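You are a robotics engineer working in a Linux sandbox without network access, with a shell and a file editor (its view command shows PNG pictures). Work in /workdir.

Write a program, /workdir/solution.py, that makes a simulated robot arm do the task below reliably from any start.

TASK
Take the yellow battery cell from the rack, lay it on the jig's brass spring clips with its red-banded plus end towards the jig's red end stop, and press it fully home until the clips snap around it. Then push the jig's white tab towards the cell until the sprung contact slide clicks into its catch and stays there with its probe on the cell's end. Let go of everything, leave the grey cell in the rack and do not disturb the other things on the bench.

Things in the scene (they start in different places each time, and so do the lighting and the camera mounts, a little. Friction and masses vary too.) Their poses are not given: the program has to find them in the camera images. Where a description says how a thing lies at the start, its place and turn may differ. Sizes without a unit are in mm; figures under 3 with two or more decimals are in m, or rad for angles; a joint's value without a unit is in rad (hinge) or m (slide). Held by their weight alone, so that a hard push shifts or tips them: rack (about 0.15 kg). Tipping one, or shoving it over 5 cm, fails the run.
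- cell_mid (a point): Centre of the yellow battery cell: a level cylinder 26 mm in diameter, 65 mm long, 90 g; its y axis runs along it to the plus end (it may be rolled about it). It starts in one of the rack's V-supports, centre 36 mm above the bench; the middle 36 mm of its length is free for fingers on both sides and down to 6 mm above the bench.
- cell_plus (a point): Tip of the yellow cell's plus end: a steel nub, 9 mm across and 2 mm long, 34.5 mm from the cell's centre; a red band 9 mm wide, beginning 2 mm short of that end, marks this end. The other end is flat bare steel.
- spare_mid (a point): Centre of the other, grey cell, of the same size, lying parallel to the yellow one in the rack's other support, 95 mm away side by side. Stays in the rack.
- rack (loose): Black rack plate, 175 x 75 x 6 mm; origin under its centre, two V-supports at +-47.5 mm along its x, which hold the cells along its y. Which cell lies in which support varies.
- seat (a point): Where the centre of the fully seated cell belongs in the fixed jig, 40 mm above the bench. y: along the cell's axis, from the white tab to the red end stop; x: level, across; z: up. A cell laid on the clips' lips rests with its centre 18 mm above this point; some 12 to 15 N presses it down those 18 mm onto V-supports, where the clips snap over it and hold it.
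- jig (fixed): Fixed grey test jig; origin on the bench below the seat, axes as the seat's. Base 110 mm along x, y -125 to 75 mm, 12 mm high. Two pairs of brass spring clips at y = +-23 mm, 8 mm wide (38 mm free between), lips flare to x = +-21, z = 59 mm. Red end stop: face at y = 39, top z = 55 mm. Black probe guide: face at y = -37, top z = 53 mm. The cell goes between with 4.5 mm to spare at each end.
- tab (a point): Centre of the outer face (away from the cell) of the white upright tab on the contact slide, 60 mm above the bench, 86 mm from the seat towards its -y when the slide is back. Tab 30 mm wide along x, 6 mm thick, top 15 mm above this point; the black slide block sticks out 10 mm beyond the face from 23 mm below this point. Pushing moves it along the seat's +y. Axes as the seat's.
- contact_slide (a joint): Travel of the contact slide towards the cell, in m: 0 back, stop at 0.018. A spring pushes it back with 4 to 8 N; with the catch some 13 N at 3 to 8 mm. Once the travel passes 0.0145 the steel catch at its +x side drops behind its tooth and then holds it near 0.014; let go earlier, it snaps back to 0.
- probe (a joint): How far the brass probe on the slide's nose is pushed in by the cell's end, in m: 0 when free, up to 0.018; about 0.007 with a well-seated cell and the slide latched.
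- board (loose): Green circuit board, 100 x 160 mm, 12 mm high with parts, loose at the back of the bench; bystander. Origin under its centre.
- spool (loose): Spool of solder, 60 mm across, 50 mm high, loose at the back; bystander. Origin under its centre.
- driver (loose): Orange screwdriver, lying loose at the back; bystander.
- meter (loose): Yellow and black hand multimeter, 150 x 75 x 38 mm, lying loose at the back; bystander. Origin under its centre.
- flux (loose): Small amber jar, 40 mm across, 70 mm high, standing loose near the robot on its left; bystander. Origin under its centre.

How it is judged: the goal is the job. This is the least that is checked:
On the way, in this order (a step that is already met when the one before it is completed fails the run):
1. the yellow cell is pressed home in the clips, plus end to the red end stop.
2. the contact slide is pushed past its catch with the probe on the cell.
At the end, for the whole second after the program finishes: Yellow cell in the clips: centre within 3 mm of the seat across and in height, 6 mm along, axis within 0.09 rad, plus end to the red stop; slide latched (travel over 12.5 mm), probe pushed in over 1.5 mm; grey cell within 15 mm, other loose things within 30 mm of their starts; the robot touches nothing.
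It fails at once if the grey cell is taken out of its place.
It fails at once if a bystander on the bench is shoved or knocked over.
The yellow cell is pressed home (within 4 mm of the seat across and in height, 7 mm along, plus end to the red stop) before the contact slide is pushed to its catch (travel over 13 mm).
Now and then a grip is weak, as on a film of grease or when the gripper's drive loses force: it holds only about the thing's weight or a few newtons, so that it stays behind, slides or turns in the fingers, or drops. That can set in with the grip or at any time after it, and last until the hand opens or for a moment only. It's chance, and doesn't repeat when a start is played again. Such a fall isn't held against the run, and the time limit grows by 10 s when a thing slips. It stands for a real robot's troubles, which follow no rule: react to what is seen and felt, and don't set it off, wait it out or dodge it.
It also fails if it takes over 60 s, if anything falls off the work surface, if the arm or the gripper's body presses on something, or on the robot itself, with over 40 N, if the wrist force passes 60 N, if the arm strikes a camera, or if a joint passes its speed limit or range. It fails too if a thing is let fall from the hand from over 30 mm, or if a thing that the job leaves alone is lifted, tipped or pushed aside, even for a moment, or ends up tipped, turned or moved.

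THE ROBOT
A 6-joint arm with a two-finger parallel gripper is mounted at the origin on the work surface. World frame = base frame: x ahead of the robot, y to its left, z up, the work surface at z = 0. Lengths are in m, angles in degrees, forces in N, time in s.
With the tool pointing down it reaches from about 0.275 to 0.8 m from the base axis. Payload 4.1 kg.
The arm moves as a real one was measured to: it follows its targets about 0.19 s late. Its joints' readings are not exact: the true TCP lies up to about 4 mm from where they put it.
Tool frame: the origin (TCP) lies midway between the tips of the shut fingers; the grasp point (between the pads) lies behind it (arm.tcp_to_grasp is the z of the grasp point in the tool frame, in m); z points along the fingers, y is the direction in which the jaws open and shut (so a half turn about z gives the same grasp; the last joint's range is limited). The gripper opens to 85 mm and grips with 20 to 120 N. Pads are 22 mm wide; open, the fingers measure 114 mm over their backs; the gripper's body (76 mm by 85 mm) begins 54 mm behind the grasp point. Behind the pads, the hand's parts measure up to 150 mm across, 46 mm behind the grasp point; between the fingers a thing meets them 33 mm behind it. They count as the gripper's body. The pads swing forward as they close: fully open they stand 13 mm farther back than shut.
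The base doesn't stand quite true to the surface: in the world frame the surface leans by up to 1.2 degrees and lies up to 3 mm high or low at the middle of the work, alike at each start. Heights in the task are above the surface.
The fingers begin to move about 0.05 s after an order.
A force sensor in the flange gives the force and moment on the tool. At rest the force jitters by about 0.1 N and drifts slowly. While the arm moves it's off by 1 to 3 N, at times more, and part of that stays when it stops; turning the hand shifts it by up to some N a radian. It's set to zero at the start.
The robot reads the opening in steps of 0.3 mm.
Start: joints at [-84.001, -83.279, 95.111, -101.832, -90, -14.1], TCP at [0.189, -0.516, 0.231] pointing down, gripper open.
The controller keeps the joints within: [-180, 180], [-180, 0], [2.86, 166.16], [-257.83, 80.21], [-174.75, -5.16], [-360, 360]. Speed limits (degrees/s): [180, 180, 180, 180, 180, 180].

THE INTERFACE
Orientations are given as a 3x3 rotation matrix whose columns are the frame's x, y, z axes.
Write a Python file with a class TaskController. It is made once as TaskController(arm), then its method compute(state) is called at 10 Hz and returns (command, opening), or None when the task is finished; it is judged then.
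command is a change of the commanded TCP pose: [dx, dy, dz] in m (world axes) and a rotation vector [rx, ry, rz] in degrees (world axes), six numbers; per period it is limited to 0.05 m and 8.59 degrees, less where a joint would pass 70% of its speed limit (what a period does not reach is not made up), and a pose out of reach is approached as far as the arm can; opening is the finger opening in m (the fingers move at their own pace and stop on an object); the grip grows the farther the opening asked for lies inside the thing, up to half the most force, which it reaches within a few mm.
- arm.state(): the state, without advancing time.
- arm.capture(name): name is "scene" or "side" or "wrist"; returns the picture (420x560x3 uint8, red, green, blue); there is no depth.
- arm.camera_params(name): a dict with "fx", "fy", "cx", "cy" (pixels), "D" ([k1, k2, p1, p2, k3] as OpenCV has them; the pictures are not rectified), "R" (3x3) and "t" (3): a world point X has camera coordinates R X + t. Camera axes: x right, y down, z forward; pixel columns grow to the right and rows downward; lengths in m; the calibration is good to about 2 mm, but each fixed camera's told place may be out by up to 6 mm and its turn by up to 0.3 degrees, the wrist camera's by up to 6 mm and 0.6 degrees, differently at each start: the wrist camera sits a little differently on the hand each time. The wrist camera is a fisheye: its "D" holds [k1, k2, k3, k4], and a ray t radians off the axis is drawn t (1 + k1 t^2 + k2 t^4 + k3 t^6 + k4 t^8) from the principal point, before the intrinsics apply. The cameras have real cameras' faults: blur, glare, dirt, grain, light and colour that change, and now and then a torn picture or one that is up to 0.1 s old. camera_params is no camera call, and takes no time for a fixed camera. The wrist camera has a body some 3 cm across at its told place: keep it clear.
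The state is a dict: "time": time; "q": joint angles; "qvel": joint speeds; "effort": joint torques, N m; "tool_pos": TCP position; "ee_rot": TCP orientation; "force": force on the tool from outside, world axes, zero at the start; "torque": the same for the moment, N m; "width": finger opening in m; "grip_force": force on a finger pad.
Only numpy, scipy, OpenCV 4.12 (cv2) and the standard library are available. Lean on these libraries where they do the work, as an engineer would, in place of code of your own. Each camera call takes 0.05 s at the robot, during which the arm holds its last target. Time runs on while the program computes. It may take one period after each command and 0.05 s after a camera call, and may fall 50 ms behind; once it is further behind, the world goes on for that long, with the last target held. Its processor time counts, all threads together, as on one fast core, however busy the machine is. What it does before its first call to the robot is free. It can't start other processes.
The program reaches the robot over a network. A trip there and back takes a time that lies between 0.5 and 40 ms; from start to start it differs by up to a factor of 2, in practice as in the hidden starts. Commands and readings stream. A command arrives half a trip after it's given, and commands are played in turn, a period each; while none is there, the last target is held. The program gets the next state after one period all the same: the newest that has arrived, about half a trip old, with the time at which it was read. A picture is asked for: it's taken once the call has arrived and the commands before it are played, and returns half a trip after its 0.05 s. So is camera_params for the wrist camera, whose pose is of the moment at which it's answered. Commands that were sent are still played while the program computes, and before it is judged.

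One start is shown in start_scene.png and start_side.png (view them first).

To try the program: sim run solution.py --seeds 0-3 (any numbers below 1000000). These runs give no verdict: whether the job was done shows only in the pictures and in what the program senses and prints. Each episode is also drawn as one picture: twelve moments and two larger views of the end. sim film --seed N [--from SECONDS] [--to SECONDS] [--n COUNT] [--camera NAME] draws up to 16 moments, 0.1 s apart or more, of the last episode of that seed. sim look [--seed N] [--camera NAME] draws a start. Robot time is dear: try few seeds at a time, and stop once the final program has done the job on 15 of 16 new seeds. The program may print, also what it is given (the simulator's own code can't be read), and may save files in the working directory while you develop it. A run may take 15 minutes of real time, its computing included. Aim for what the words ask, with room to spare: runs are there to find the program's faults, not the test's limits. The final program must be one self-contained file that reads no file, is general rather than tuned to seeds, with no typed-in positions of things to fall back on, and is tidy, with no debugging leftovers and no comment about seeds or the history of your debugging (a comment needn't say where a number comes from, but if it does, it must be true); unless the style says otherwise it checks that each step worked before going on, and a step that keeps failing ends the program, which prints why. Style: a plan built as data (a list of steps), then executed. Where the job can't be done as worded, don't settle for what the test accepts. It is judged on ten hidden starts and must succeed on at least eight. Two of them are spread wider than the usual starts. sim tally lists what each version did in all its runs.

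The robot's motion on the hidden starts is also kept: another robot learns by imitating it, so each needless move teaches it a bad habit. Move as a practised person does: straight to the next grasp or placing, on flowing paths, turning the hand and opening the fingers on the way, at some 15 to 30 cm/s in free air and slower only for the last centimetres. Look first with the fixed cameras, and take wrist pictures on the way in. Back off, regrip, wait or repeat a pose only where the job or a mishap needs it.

View /workdir/start_scene.png

View /workdir/start_side.png

```bash
cd /workdir; ls -la; sim --help; sim run --help; sim look --help; sim film --help; nproc; python -V
```

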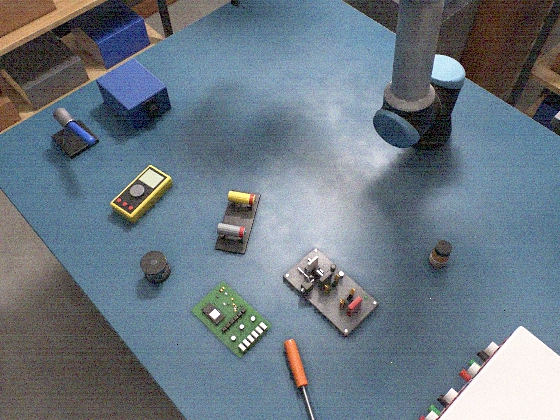

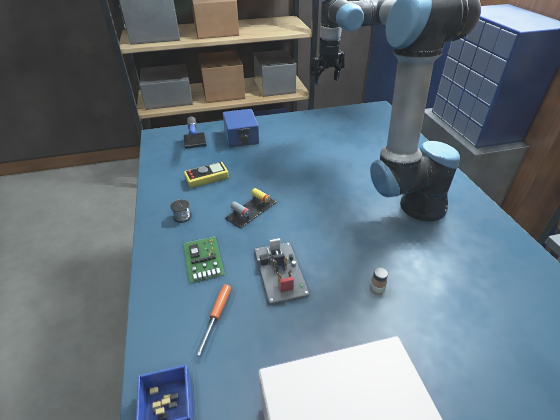

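```text
total 760
drwxr-xr-x  3 agent agent   4096 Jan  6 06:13 .
drwxr-xr-x 23 root  root    4096 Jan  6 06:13 ..
drwxr-xr-x  2 agent agent   4096 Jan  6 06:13 pics
-rw-r--r--  1 agent agent 536784 Jan  1  1970 start_scene.png
-rw-r--r--  1 agent agent 223683 Jan  1  1970 start_side.png
usage: sim [-h] {run,look,film,tally} ...

positional arguments:
  {run,look,film,tally}

options:
  -h, --help            show this help message and exit
usage: sim run [-h] [--seeds SEEDS] [--film] program

positional arguments:
  program

options:
  -h, --help     show this help message and exit
  --seeds SEEDS
  --film
usage: sim look [-h] [--seed SEED] [--camera CAMERA]

options:
  -h, --help       show this help message and exit
  --seed SEED
  --camera CAMERA
usage: sim film [-h] [--seed SEED] [--from START] [--to STOP] [--n N]
                [--camera CAMERA]

options:
  -h, --help       show this help message and exit
  --seed SEED
  --from START
  --to STOP
  --n N
  --camera CAMERA
4
Python 3.13.15
```

```bash
cd /workdir; ls -la . pics; sim tally; mkdir -p data; cat > probe0.py <<'E'
import numpy as np, cv2, pickle, time, os
class TaskController:
    def __init__(s, arm):
        s.arm=arm
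        print([a for a in dir(arm) if not a.startswith('_')], arm.tcp_to_grasp)
        d={'state':arm.state()}
        print(d['state'])
        for n in ('scene','side','wrist'):
            d[n]=([arm.capture(n) for i in range(3)],arm.camera_params(n)); print(n,d[n][1])
        k=len([f for f in os.listdir('data') if f.startswith('start')])
        pickle.dump(d,open('data/start_%d_%d.pkl'%(k,os.getpid()),'wb'))
    def compute(s,st): return None
E
sim run probe0.py --seeds 0; ls data pics; sim look --seed 1 --camera wrist
```

```text
.:
total 760
drwxr-xr-x  3 agent agent   4096 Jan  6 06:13 .
drwxr-xr-x 23 root  root    4096 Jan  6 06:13 ..
drwxr-xr-x  2 agent agent   4096 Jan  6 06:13 pics
-rw-r--r--  1 agent agent 536784 Jan  1  1970 start_scene.png
-rw-r--r--  1 agent agent 223683 Jan  1  1970 start_side.png

pics:
total 8
drwxr-xr-x 2 agent agent 4096 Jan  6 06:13 .
drwxr-xr-x 3 agent agent 4096 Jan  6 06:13 ..
no runs yet
seed 0: ran (1.8 s)
  peaks (forces smoothed over 0.04 s; joint_speed as a share of its limit): {'wrist_N': 0.02, 'joint_speed': 0.0}
  printed:
    ['PlanningError', 'camera_params', 'capture', 'state', 'tcp_to_grasp'] -0.0187
    {'time': 0.0, 'q': array([ -84.00202989,  -83.27941552,   95.11213991, -101.83155975,
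            -90.00021046,  -14.10163725]), 'qvel': array([ 0.04647607, -0.01123188, -0.08023088, -0.01182254, -0.04691339,
           -0.00569298]), 'effort': array([ 5.57450362e-02, -2.74376248e+01, -2.27272642e+01, -2.53820232e+00,
           -3.86748802e-04,  3.87874060e-03]), 'tool_pos': array([ 0.18900226, -0.51647928,  0.23129605]), 'ee_rot': array([[ 3.43653259e-01, -9.39096607e-01, -5.77710893e-06],
           [-9.39096607e-01, -3.43653259e-01,  1.98316928e-05],
           [-2.06091977e-05, -1.38996246e-06, -1.00000000e+00]]), 'force': array([0., 0., 0.]), 'torque': array([-5.24791348e-05, -7.38398192e-04,  4.46664746e-04]), 'grip_force': 0.0, 'width': 0.085544}
    scene {'fx': 539.5833333333334, 'fy': 539.5833333333334, 'cx': 279.5, 'cy': 209.5, 'D': array([0., 0., 0., 0., 0.]), 'R': array([[-0.7371553 ,  0.67550094,  0.01733634],
           [ 0.57258365,  0.63805688, -0.51481199],
           [-0.35881755, -0.36956988, -0.8571278 ]]), 't': array([ 0.38521656, -0.24375202,  1.51747373])}
    side {'fx': 375.685625, 'fy': 375.685625, 'cx': 279.924375, 'cy': 211.04, 'D': array([0., 0., 0., 0., 0.]), 'R': array([[-0.97946599,  0.20006264,  0.02492629],
           [ 0.11021335,  0.6348611 , -0.76472505],
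           [-0.16881764, -0.74627497, -0.64387443]]), 't': array([0.51609704, 0.01514447, 1.24027707])}
    wrist {'fx': 366.8875, 'fy': 366.625, 'cx': 279.5, 'cy': 209.5, 'D': array([-0.012,  0.   ,  0.   ,  0.   ]), 'R': array([[-9.38771638e-01, -3.44539746e-01,  4.18717089e-04],
           [-3.25487954e-01,  8.87258206e-01,  3.26849304e-01],
           [-1.12984086e-01,  3.06700569e-01, -9.45076376e-01]]), 't': array([-0.01663211,  0.47849044,  0.55990303])}
1 run
data:
start_0_907.pkl

pics:
picture: /workdir/pics/look_1.png
```

```bash
cd /workdir; cat > v.py <<'E'
import pickle,numpy as np,cv2,glob
d=pickle.load(open(glob.glob('data/start_0*')[0],'rb'))
st=d['state']
for n in ('scene','side','wrist'):
    p=d[n][1]; c=-p['R'].T@p['t']; print(n,c)
p=d['wrist'][1]
print(st['ee_rot'].T@(c-st['tool_pos']), st['ee_rot'].T@p['R'].T)
cv2.imwrite('pics/a.png',np.hstack([d[n][0][0] for n in ('scene','side','wrist')])[...,::-1])
E
python v.py; for s in 2 3 4 5 6 7; do sim look --seed $s; done; python -c "
import cv2;print(cv2.imread('pics/look_2.png').shape)"; sim tally
```

View /workdir/pics/a.png

```text
scene [0.96802906 0.45612609 1.16850421]
side [0.71321102 0.81272136 0.79729966]
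wrist [ 0.20338926 -0.60199757  0.37276383]
[ 0.08525117  0.01587766 -0.14146955] [[ 9.44164838e-04 -9.45082903e-01 -3.26829336e-01]
 [ 9.99999466e-01  7.55004575e-04  7.05635612e-04]
 [-4.20126509e-04 -3.26829828e-01  9.45083111e-01]]
picture: /workdir/pics/look_2.png
picture: /workdir/pics/look_3.png
picture: /workdir/pics/look_4.png
picture: /workdir/pics/look_5.png
picture: /workdir/pics/look_6.png
picture: /workdir/pics/look_7.png
(420, 560, 3)
version 1, probe0.py: 1 runs, on seeds 0; peak wrist force 0 N, highest fall 0 mm, largest shift of a thing to be left alone 0 mm
The program as it stands hasn't run.
```

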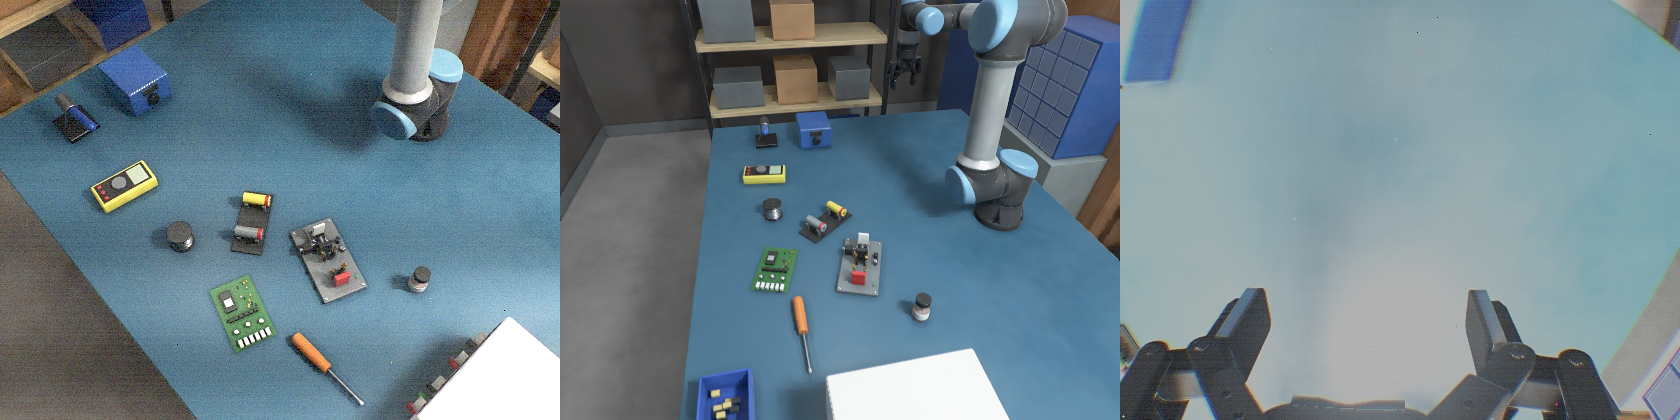

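```bash
cd /workdir; for s in 8 9 10 11 12 13; do sim look --seed $s >/dev/null; done; python -c "
import cv2,numpy as np
I=[cv2.imread(f'pics/look_{s}.png')[100:420,60:520] for s in range(2,14)]
cv2.imwrite('pics/a.png',np.vstack([np.hstack(I[i:i+4]) for i in (0,4,8)]))"
```

View /workdir/pics/a.png

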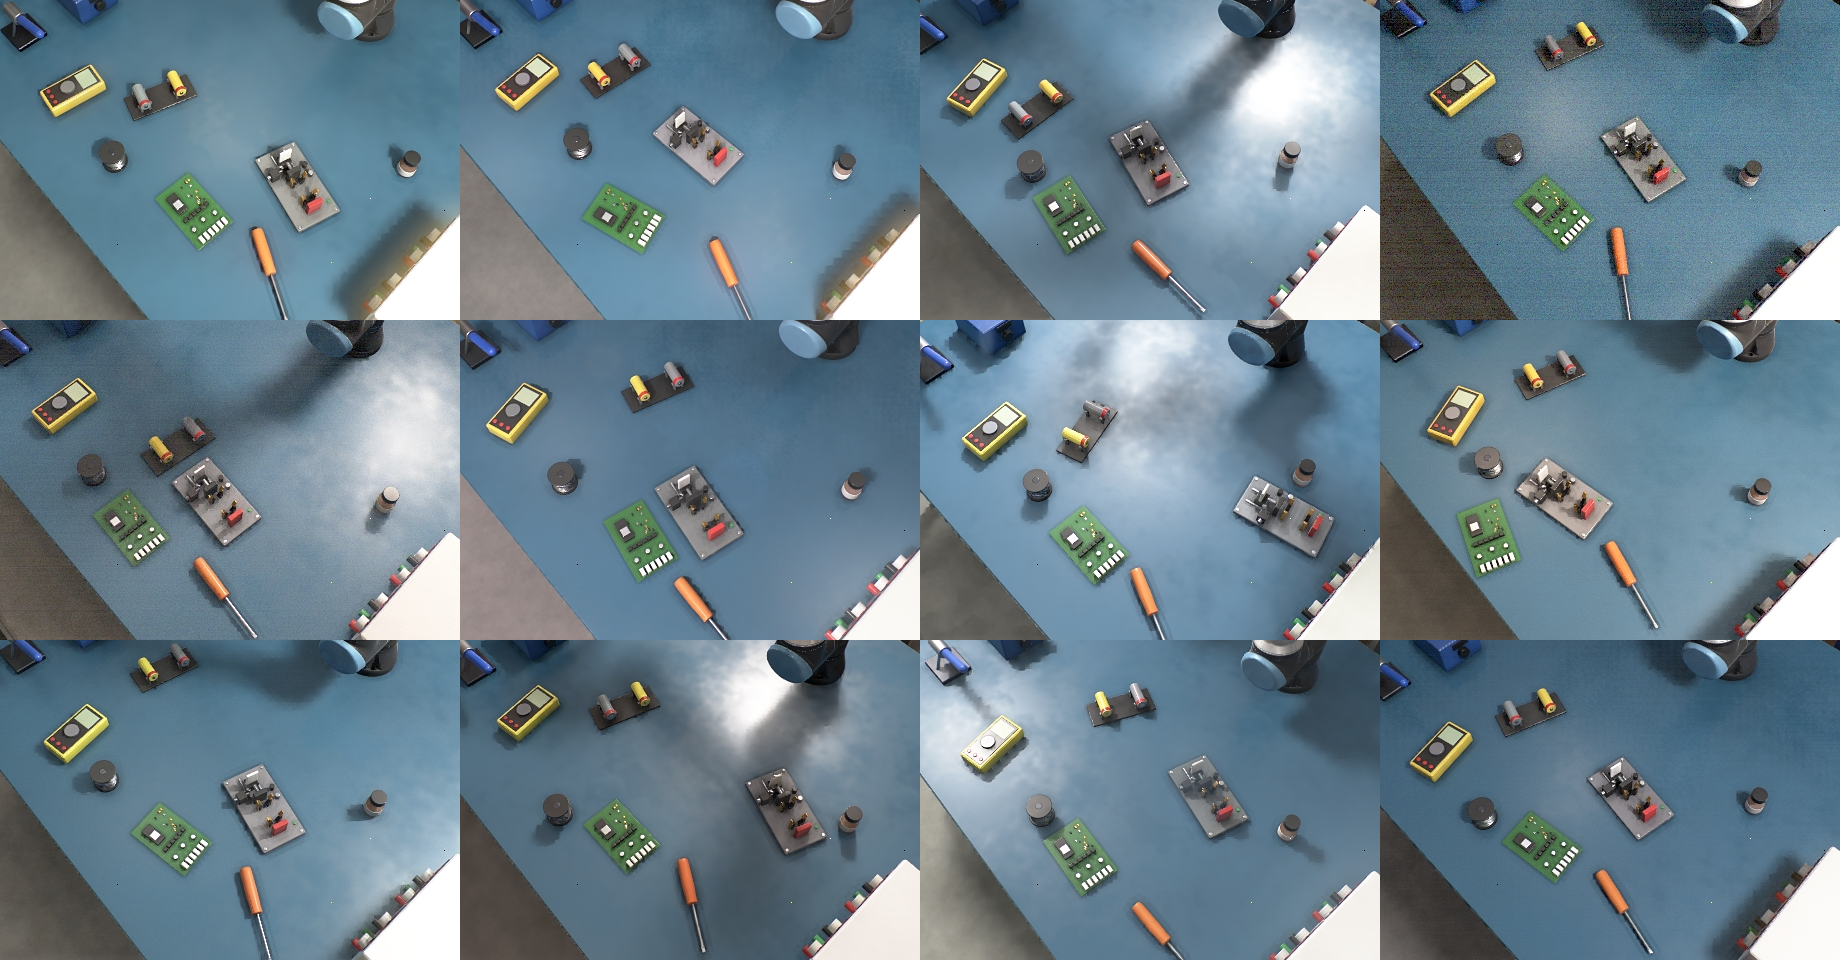

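```bash
cd /workdir; cat > v.py <<'E'
import pickle,numpy as np,cv2,glob
d=pickle.load(open(glob.glob('data/start_0*')[0],'rb'))
def bp(n,u,v,z):
    p=d[n][1]; c=-p['R'].T@p['t']; r=p['R'].T@np.array([(u-p['cx'])/p['fx'],(v-p['cy'])/p['fy'],1]); return (c+r*(z-c[2])/r[2]).round(4)
print(bp('scene',257,200,.036),bp('side',277,209,.036),bp('scene',248,233,.036),bp('scene',342,277,.055),bp('scene',319,229,.07))
a=np.mean(d['scene'][0],0).astype(np.uint8)[170:320,210:390];b=np.mean(d['side'][0],0).astype(np.uint8)[170:320,200:380]
cv2.imwrite('pics/a.png',cv2.resize(np.hstack([a,b]),None,fx=5,fy=5,interpolation=cv2.INTER_CUBIC)[...,::-1])
E
python v.py
```

View /workdir/pics/a.png

```text
[ 0.5168 -0.0895  0.036 ] [ 0.5207 -0.0811  0.036 ] [ 0.594  -0.0342  0.036 ] [0.5169 0.2    0.055 ] [0.4755 0.083  0.07  ]
```

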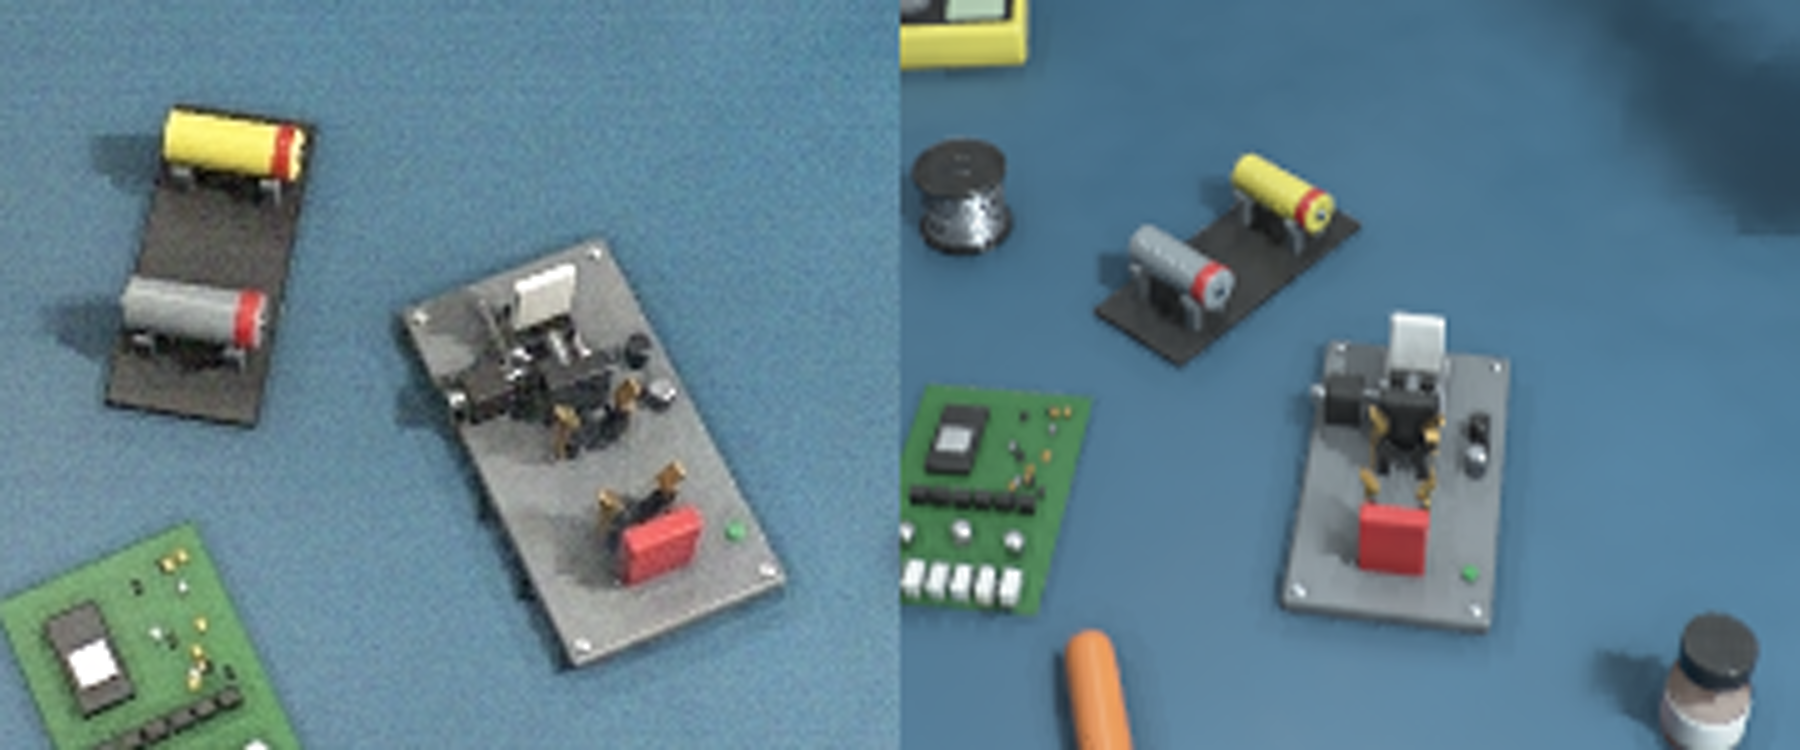

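```bash
cd /workdir; cat > probe1.py <<'E'
import numpy as np, cv2, pickle, time, os
from scipy.spatial.transform import Rotation as Rot
def down(yaw):
    c,s=np.cos(np.radians(yaw)),np.sin(np.radians(yaw)); return np.array([[c,s,0],[s,-c,0],[0,0,-1.]])
class TaskController:
    def __init__(s, arm):
        s.arm=arm; st=arm.state(); s.p=st['tool_pos'].copy(); s.R=st['ee_rot'].copy(); s.o=.085; s.log=[]; s.pics=[]; s.g=s.run()
    def snap(s,tag,n='wrist'):
        t0=s.arm.state(); im=s.arm.capture(n); t1=s.arm.state(); cp=s.arm.camera_params(n); t2=s.arm.state()
        s.pics.append(dict(tag=tag,n=n,im=im,cp=cp,st=(t0,t1,t2)))
    def move(s,p,yaw,T,snap=0):
        p0=s.p.copy(); rv=Rot.from_matrix(down(yaw)@s.R.T).as_rotvec(); n=int(T*10); f0=0
        for i in range(1,n+1):
            u=i/n; f=u*u*(3-2*u)
            yield np.r_[(np.array(p)-p0)*(f-f0),np.degrees(rv)*(f-f0)]
            f0=f
            if snap and i%snap==0: s.snap('mov')
        s.p=np.array(p,float); s.R=down(yaw)
    def still(s,tag,n=6):
        for i in range(n): yield np.zeros(6)
        s.snap(tag)
    def run(s):
        s.snap('start')
        yield from s.move([.519,-.085,.16],-54.4,2.8,4); yield from s.still('cell_hi')
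        yield from s.move([.519,-.085,.07],-54.4,1,2); yield from s.still('cell_lo')
        yield from s.move([.519,-.085,.16],-54.4,.8)
        yield from s.move([.502,.158,.16],-109.5,1.8,2); yield from s.still('jig_hi')
        yield from s.move([.502,.158,.09],-109.5,.8); yield from s.still('jig_lo')
        s.o=.05
        yield from s.move([.494,.135,.10],-19.5,1.8); yield from s.still('jig_a')
        s.o=.026
        yield from s.move([.494,.135,.10],60,1.8); yield from s.still('jig_b')
        s.o=0
        yield from s.move([.47,.068,.10],-109.5,3.2); yield from s.still('tab')
        s.o=.085
        yield from s.move([.494,.135,.10],-199.5,1.8); yield from s.still('jig_c')
        pickle.dump((s.log,s.pics),open('data/explore.pkl','wb'))
    def compute(s,st):
        c=next(s.g,None); s.log.append((st,c))
        return None if c is None else (c,s.o)
E
sim run probe1.py --seeds 0; cat > v.py <<'E'
import pickle,numpy as np,cv2
np.set_printoptions(precision=4,suppress=True,linewidth=200)
log,P=pickle.load(open('data/explore.pkl','rb'))
for p in P:
    cp=p['cp'];c=-cp['R'].T@cp['t']
    print(p['tag'],[round(s['time'],3) for s in p['st']],[s['ee_rot'].T@(c-s['tool_pos']) for s in p['st'][1:]],p['st'][0]['width'])
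c=log[0][0]['tool_pos'].copy()
for st,u in log[:50]:
    print(round(st['time'],3),c,st['tool_pos'],st['force']); c=c+u[:3]
I=[p['im'] for p in P if p['tag']!='mov']
cv2.imwrite('pics/a.png',np.vstack([np.hstack(I[i:i+3]) for i in (0,3,6)])[...,::-1])
I=[p['im'] for p in P if p['tag']=='mov'][3:19]
cv2.imwrite('pics/b.png',np.vstack([np.hstack(I[i:i+4]) for i in (0,4,8,12)])[...,::-1])
E
python v.py
```

View /workdir/pics/a.png

View /workdir/pics/b.png

```text
seed 0: ran (23.93 s, 0.07 s of it while the program computed)
  peaks (forces smoothed over 0.04 s; joint_speed as a share of its limit): {'wrist_N': 1.37, 'joint_speed': 0.44}
seed 0 drawn, picture: /workdir/pics/film_2_0.png
1 run
start [0.0, 0.058, 0.058] [array([ 0.0852,  0.0159, -0.1414]), array([ 0.0852,  0.0159, -0.1414])] 0.085544
mov [0.458, 0.517, 0.517] [array([ 0.0852,  0.0159, -0.1415]), array([ 0.0852,  0.0159, -0.1415])] 0.084966
mov [0.917, 0.975, 0.983] [array([ 0.0852,  0.0159, -0.1415]), array([ 0.0861,  0.0174, -0.1417])] 0.084966
mov [1.383, 1.442, 1.45] [array([ 0.0843,  0.0139, -0.1412]), array([ 0.0852,  0.0159, -0.1415])] 0.084966
mov [1.85, 1.908, 1.917] [array([ 0.0843,  0.0137, -0.1412]), array([ 0.0852,  0.0159, -0.1415])] 0.084966
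mov [2.317, 2.383, 2.383] [array([ 0.0852,  0.0159, -0.1415]), array([ 0.0852,  0.0159, -0.1415])] 0.084966
mov [2.783, 2.842, 2.85] [array([ 0.0852,  0.0159, -0.1415]), array([ 0.0857,  0.0173, -0.1416])] 0.084966
mov [3.25, 3.308, 3.317] [array([ 0.0852,  0.0159, -0.1415]), array([ 0.0854,  0.0163, -0.1415])] 0.084966
cell_hi [3.917, 3.975, 3.983] [array([ 0.0853,  0.0159, -0.1415]), array([ 0.0852,  0.0159, -0.1415])] 0.084966
mov [4.183, 4.25, 4.25] [array([ 0.0853,  0.0159, -0.1415]), array([ 0.0853,  0.0159, -0.1415])] 0.084966
mov [4.45, 4.508, 4.508] [array([ 0.0853,  0.0159, -0.1415]), array([ 0.0853,  0.0159, -0.1415])] 0.084966
mov [4.708, 4.767, 4.775] [array([ 0.0852,  0.0159, -0.1415]), array([ 0.0852,  0.0159, -0.1424])] 0.084966
mov [4.975, 5.033, 5.042] [array([ 0.0852,  0.0159, -0.1406]), array([ 0.0852,  0.0159, -0.1414])] 0.084966
mov [5.242, 5.3, 5.308] [array([ 0.0853,  0.0159, -0.1411]), array([ 0.0853,  0.0159, -0.1415])] 0.084966
cell_lo [5.908, 5.975, 5.975] [array([ 0.0852,  0.0159, -0.1415]), array([ 0.0852,  0.0159, -0.1415])] 0.084966
mov [6.975, 7.033, 7.042] [array([ 0.0853,  0.0159, -0.1415]), array([ 0.0855,  0.0159, -0.1414])] 0.084966
mov [7.242, 7.3, 7.308] [array([ 0.0852,  0.0159, -0.1415]), array([ 0.086 ,  0.016 , -0.1415])] 0.084966
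mov [7.508, 7.567, 7.575] [array([ 0.0841,  0.0158, -0.1415]), array([ 0.0852,  0.0159, -0.1415])] 0.084966
mov [7.775, 7.842, 7.842] [array([ 0.0853,  0.0159, -0.1415]), array([ 0.0853,  0.0159, -0.1415])] 0.084966
mov [8.042, 8.1, 8.1] [array([ 0.0852,  0.0159, -0.1415]), array([ 0.0852,  0.0159, -0.1415])] 0.084966
mov [8.3, 8.358, 8.367] [array([ 0.0853,  0.0159, -0.1415]), array([ 0.0867,  0.0153, -0.1415])] 0.084966
mov [8.567, 8.625, 8.633] [array([ 0.084 ,  0.0165, -0.1415]), array([ 0.0853,  0.0159, -0.1415])] 0.084966
mov [8.833, 8.892, 8.9] [array([ 0.0844,  0.0164, -0.1415]), array([ 0.0852,  0.0159, -0.1415])] 0.084966
mov [9.1, 9.167, 9.167] [array([ 0.0852,  0.0159, -0.1415]), array([ 0.0852,  0.0159, -0.1415])] 0.084966
jig_hi [9.767, 9.825, 9.833] [array([ 0.0853,  0.0159, -0.1415]), array([ 0.0852,  0.0159, -0.1415])] 0.084966
jig_lo [11.233, 11.292, 11.3] [array([ 0.0852,  0.0159, -0.1415]), array([ 0.0852,  0.0159, -0.1415])] 0.084966
jig_a [13.7, 13.758, 13.767] [array([ 0.0853,  0.0159, -0.1415]), array([ 0.0852,  0.0159, -0.1414])] 0.04999699999999999
jig_b [16.167, 16.233, 16.233] [array([ 0.0852,  0.0159, -0.1415]), array([ 0.0852,  0.0159, -0.1415])] 0.02601
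tab [20.033, 20.092, 20.092] [array([ 0.0852,  0.0159, -0.1415]), array([ 0.0852,  0.0159, -0.1415])] 0.0
jig_c [22.492, 22.55, 22.558] [array([ 0.0852,  0.0159, -0.1415]), array([ 0.0852,  0.0159, -0.1415])] 0.084966
0.0 [ 0.189  -0.5165  0.2313] [ 0.189  -0.5165  0.2313] [0. 0. 0.]
0.158 [ 0.1902 -0.5149  0.231 ] [ 0.1891 -0.5164  0.2313] [-0.3481  0.0217 -0.0332]
0.258 [ 0.1938 -0.5102  0.2303] [ 0.1897 -0.5156  0.2311] [-0.5506 -0.0993 -0.1524]
0.358 [ 0.1996 -0.5027  0.229 ] [ 0.1917 -0.5129  0.2306] [-1.    -0.016  0.236]
0.458 [ 0.2073 -0.4926  0.2273] [ 0.1957 -0.5078  0.2298] [-1.0727 -0.828  -0.0356]
0.617 [ 0.2168 -0.4801  0.2253] [ 0.2042 -0.4968  0.2281] [-1.0557 -0.332  -0.3867]
0.717 [ 0.228  -0.4655  0.2229] [ 0.2107 -0.4884  0.2267] [-1.4958 -0.7163 -0.5313]
0.817 [ 0.2406 -0.4491  0.2202] [ 0.2197 -0.4767  0.2247] [-2.1897 -0.3287  0.665 ]
0.917 [ 0.2544 -0.4309  0.2172] [ 0.2308 -0.4624  0.2224] [-1.0885 -0.9393 -1.3693]
1.083 [ 0.2694 -0.4114  0.2139] [ 0.249  -0.4388  0.2186] [-1.4706  0.4407  0.2036]
1.183 [ 0.2852 -0.3907  0.2105] [ 0.2596 -0.425   0.2162] [-0.9464 -0.6312 -0.0727]
1.283 [ 0.3018 -0.369   0.2069] [ 0.2733 -0.4074  0.2133] [-2.5991 -0.0873  0.3147]
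1.383 [ 0.3189 -0.3467  0.2032] [ 0.2887 -0.3875  0.21  ] [-0.4871  1.7868 -0.2993]
1.55 [ 0.3364 -0.3238  0.1995] [ 0.312  -0.3568  0.205 ] [-1.8755  0.5187 -0.0409]
1.65 [ 0.354  -0.3007  0.1956] [ 0.3248 -0.3402  0.2021] [-1.1663  0.747   0.4806]
1.75 [ 0.3716 -0.2777  0.1918] [ 0.3405 -0.32    0.1988] [-1.9082  1.0278 -0.9409]
1.85 [ 0.3891 -0.2548  0.1881] [ 0.3574 -0.2981  0.1951] [-0.8722 -0.35   -0.7757]
2.017 [ 0.4062 -0.2325  0.1844] [ 0.3818 -0.2657  0.1898] [-2.452  -0.0045 -0.0321]
2.117 [ 0.4228 -0.2108  0.1808] [ 0.3947 -0.2489  0.187 ] [-3.2991 -0.5088  0.6932]
2.217 [ 0.4386 -0.1901  0.1774] [ 0.4097 -0.2294  0.1838] [-3.9555 -0.9532 -0.0921]
2.317 [ 0.4536 -0.1705  0.1741] [ 0.4253 -0.2091  0.1805] [-2.7648  1.3864  1.4029]
2.483 [ 0.4674 -0.1524  0.1711] [ 0.4469 -0.1802  0.1757] [-3.0331 -0.4    -0.9219]
2.583 [ 0.48   -0.1359  0.1684] [ 0.4577 -0.1661  0.1734] [-2.7877  0.095   0.0766]
2.683 [ 0.4912 -0.1214  0.166 ] [ 0.4696 -0.1506  0.1709] [-3.0151  0.038  -1.14  ]
2.783 [ 0.5007 -0.1089  0.1639] [ 0.4812 -0.1353  0.1683] [-1.4844  0.5649 -1.8901]
2.95 [ 0.5084 -0.0988  0.1623] [ 0.4961 -0.1154  0.165 ] [-2.3533  0.4272  0.5425]
3.05 [ 0.5142 -0.0913  0.161 ] [ 0.5026 -0.1068  0.1636] [-2.4286 -0.4833  0.2205]
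3.15 [ 0.5178 -0.0866  0.1603] [ 0.5087 -0.0987  0.1623] [-2.7252  0.083  -0.8441]
3.25 [ 0.519 -0.085  0.16 ] [ 0.5137 -0.0922  0.1612] [-2.6833  0.1024  0.3383]
3.417 [ 0.519 -0.085  0.16 ] [ 0.5178 -0.0866  0.1603] [-3.6941  0.1683 -0.1606]
3.517 [ 0.519 -0.085  0.16 ] [ 0.5186 -0.0856  0.1601] [-3.7147  0.6011 -0.2721]
3.617 [ 0.519 -0.085  0.16 ] [ 0.5188 -0.0852  0.16  ] [-3.8329  0.3572 -0.4627]
3.717 [ 0.519 -0.085  0.16 ] [ 0.5189 -0.0851  0.16  ] [-3.7518  0.4445 -0.5196]
3.817 [ 0.519 -0.085  0.16 ] [ 0.519 -0.085  0.16 ] [-3.5108  0.4023 -0.3827]
3.917 [ 0.519 -0.085  0.16 ] [ 0.519 -0.085  0.16 ] [-3.7196  0.3108 -0.6453]
4.083 [ 0.519  -0.085   0.1575] [ 0.519  -0.085   0.1599] [-3.6922  0.1055 -0.2503]
4.183 [ 0.519  -0.085   0.1506] [ 0.5191 -0.085   0.1587] [-3.3128 -0.0552 -0.0451]
4.35 [ 0.519  -0.085   0.1406] [ 0.519  -0.085   0.1527] [-3.3443 -0.346  -0.7398]
4.45 [ 0.519  -0.085   0.1283] [ 0.5192 -0.0851  0.1468] [-2.5364  0.5297 -0.2486]
4.608 [ 0.519 -0.085  0.115] [ 0.5191 -0.085   0.1333] [-3.3547  0.6746  0.3649]
4.708 [ 0.519  -0.085   0.1017] [ 0.5192 -0.0851  0.1241] [-3.1787 -0.3199  1.0836]
4.875 [ 0.519  -0.085   0.0894] [ 0.5191 -0.085   0.1072] [-3.2064 -0.2603 -0.1971]
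4.975 [ 0.519  -0.085   0.0794] [ 0.5192 -0.0851  0.0982] [-3.2254 -0.342  -0.3343]
5.142 [ 0.519  -0.085   0.0725] [ 0.519 -0.085  0.084] [-4.1598 -0.4545 -1.6626]
5.242 [ 0.519 -0.085  0.07 ] [ 0.5191 -0.085   0.0781] [-2.7637 -0.257  -0.1251]
5.408 [ 0.519 -0.085  0.07 ] [ 0.519  -0.085   0.0719] [-3.2365  0.735  -0.5063]
5.508 [ 0.519 -0.085  0.07 ] [ 0.519  -0.085   0.0707] [-3.1045 -0.0719 -0.0548]
5.608 [ 0.519 -0.085  0.07 ] [ 0.519  -0.085   0.0702] [-3.005   0.283   0.0425]
5.708 [ 0.519 -0.085  0.07 ] [ 0.519  -0.085   0.0701] [-2.9366 -0.0757 -0.0692]
5.808 [ 0.519 -0.085  0.07 ] [ 0.519 -0.085  0.07 ] [-2.9633  0.3946 -0.2283]
```

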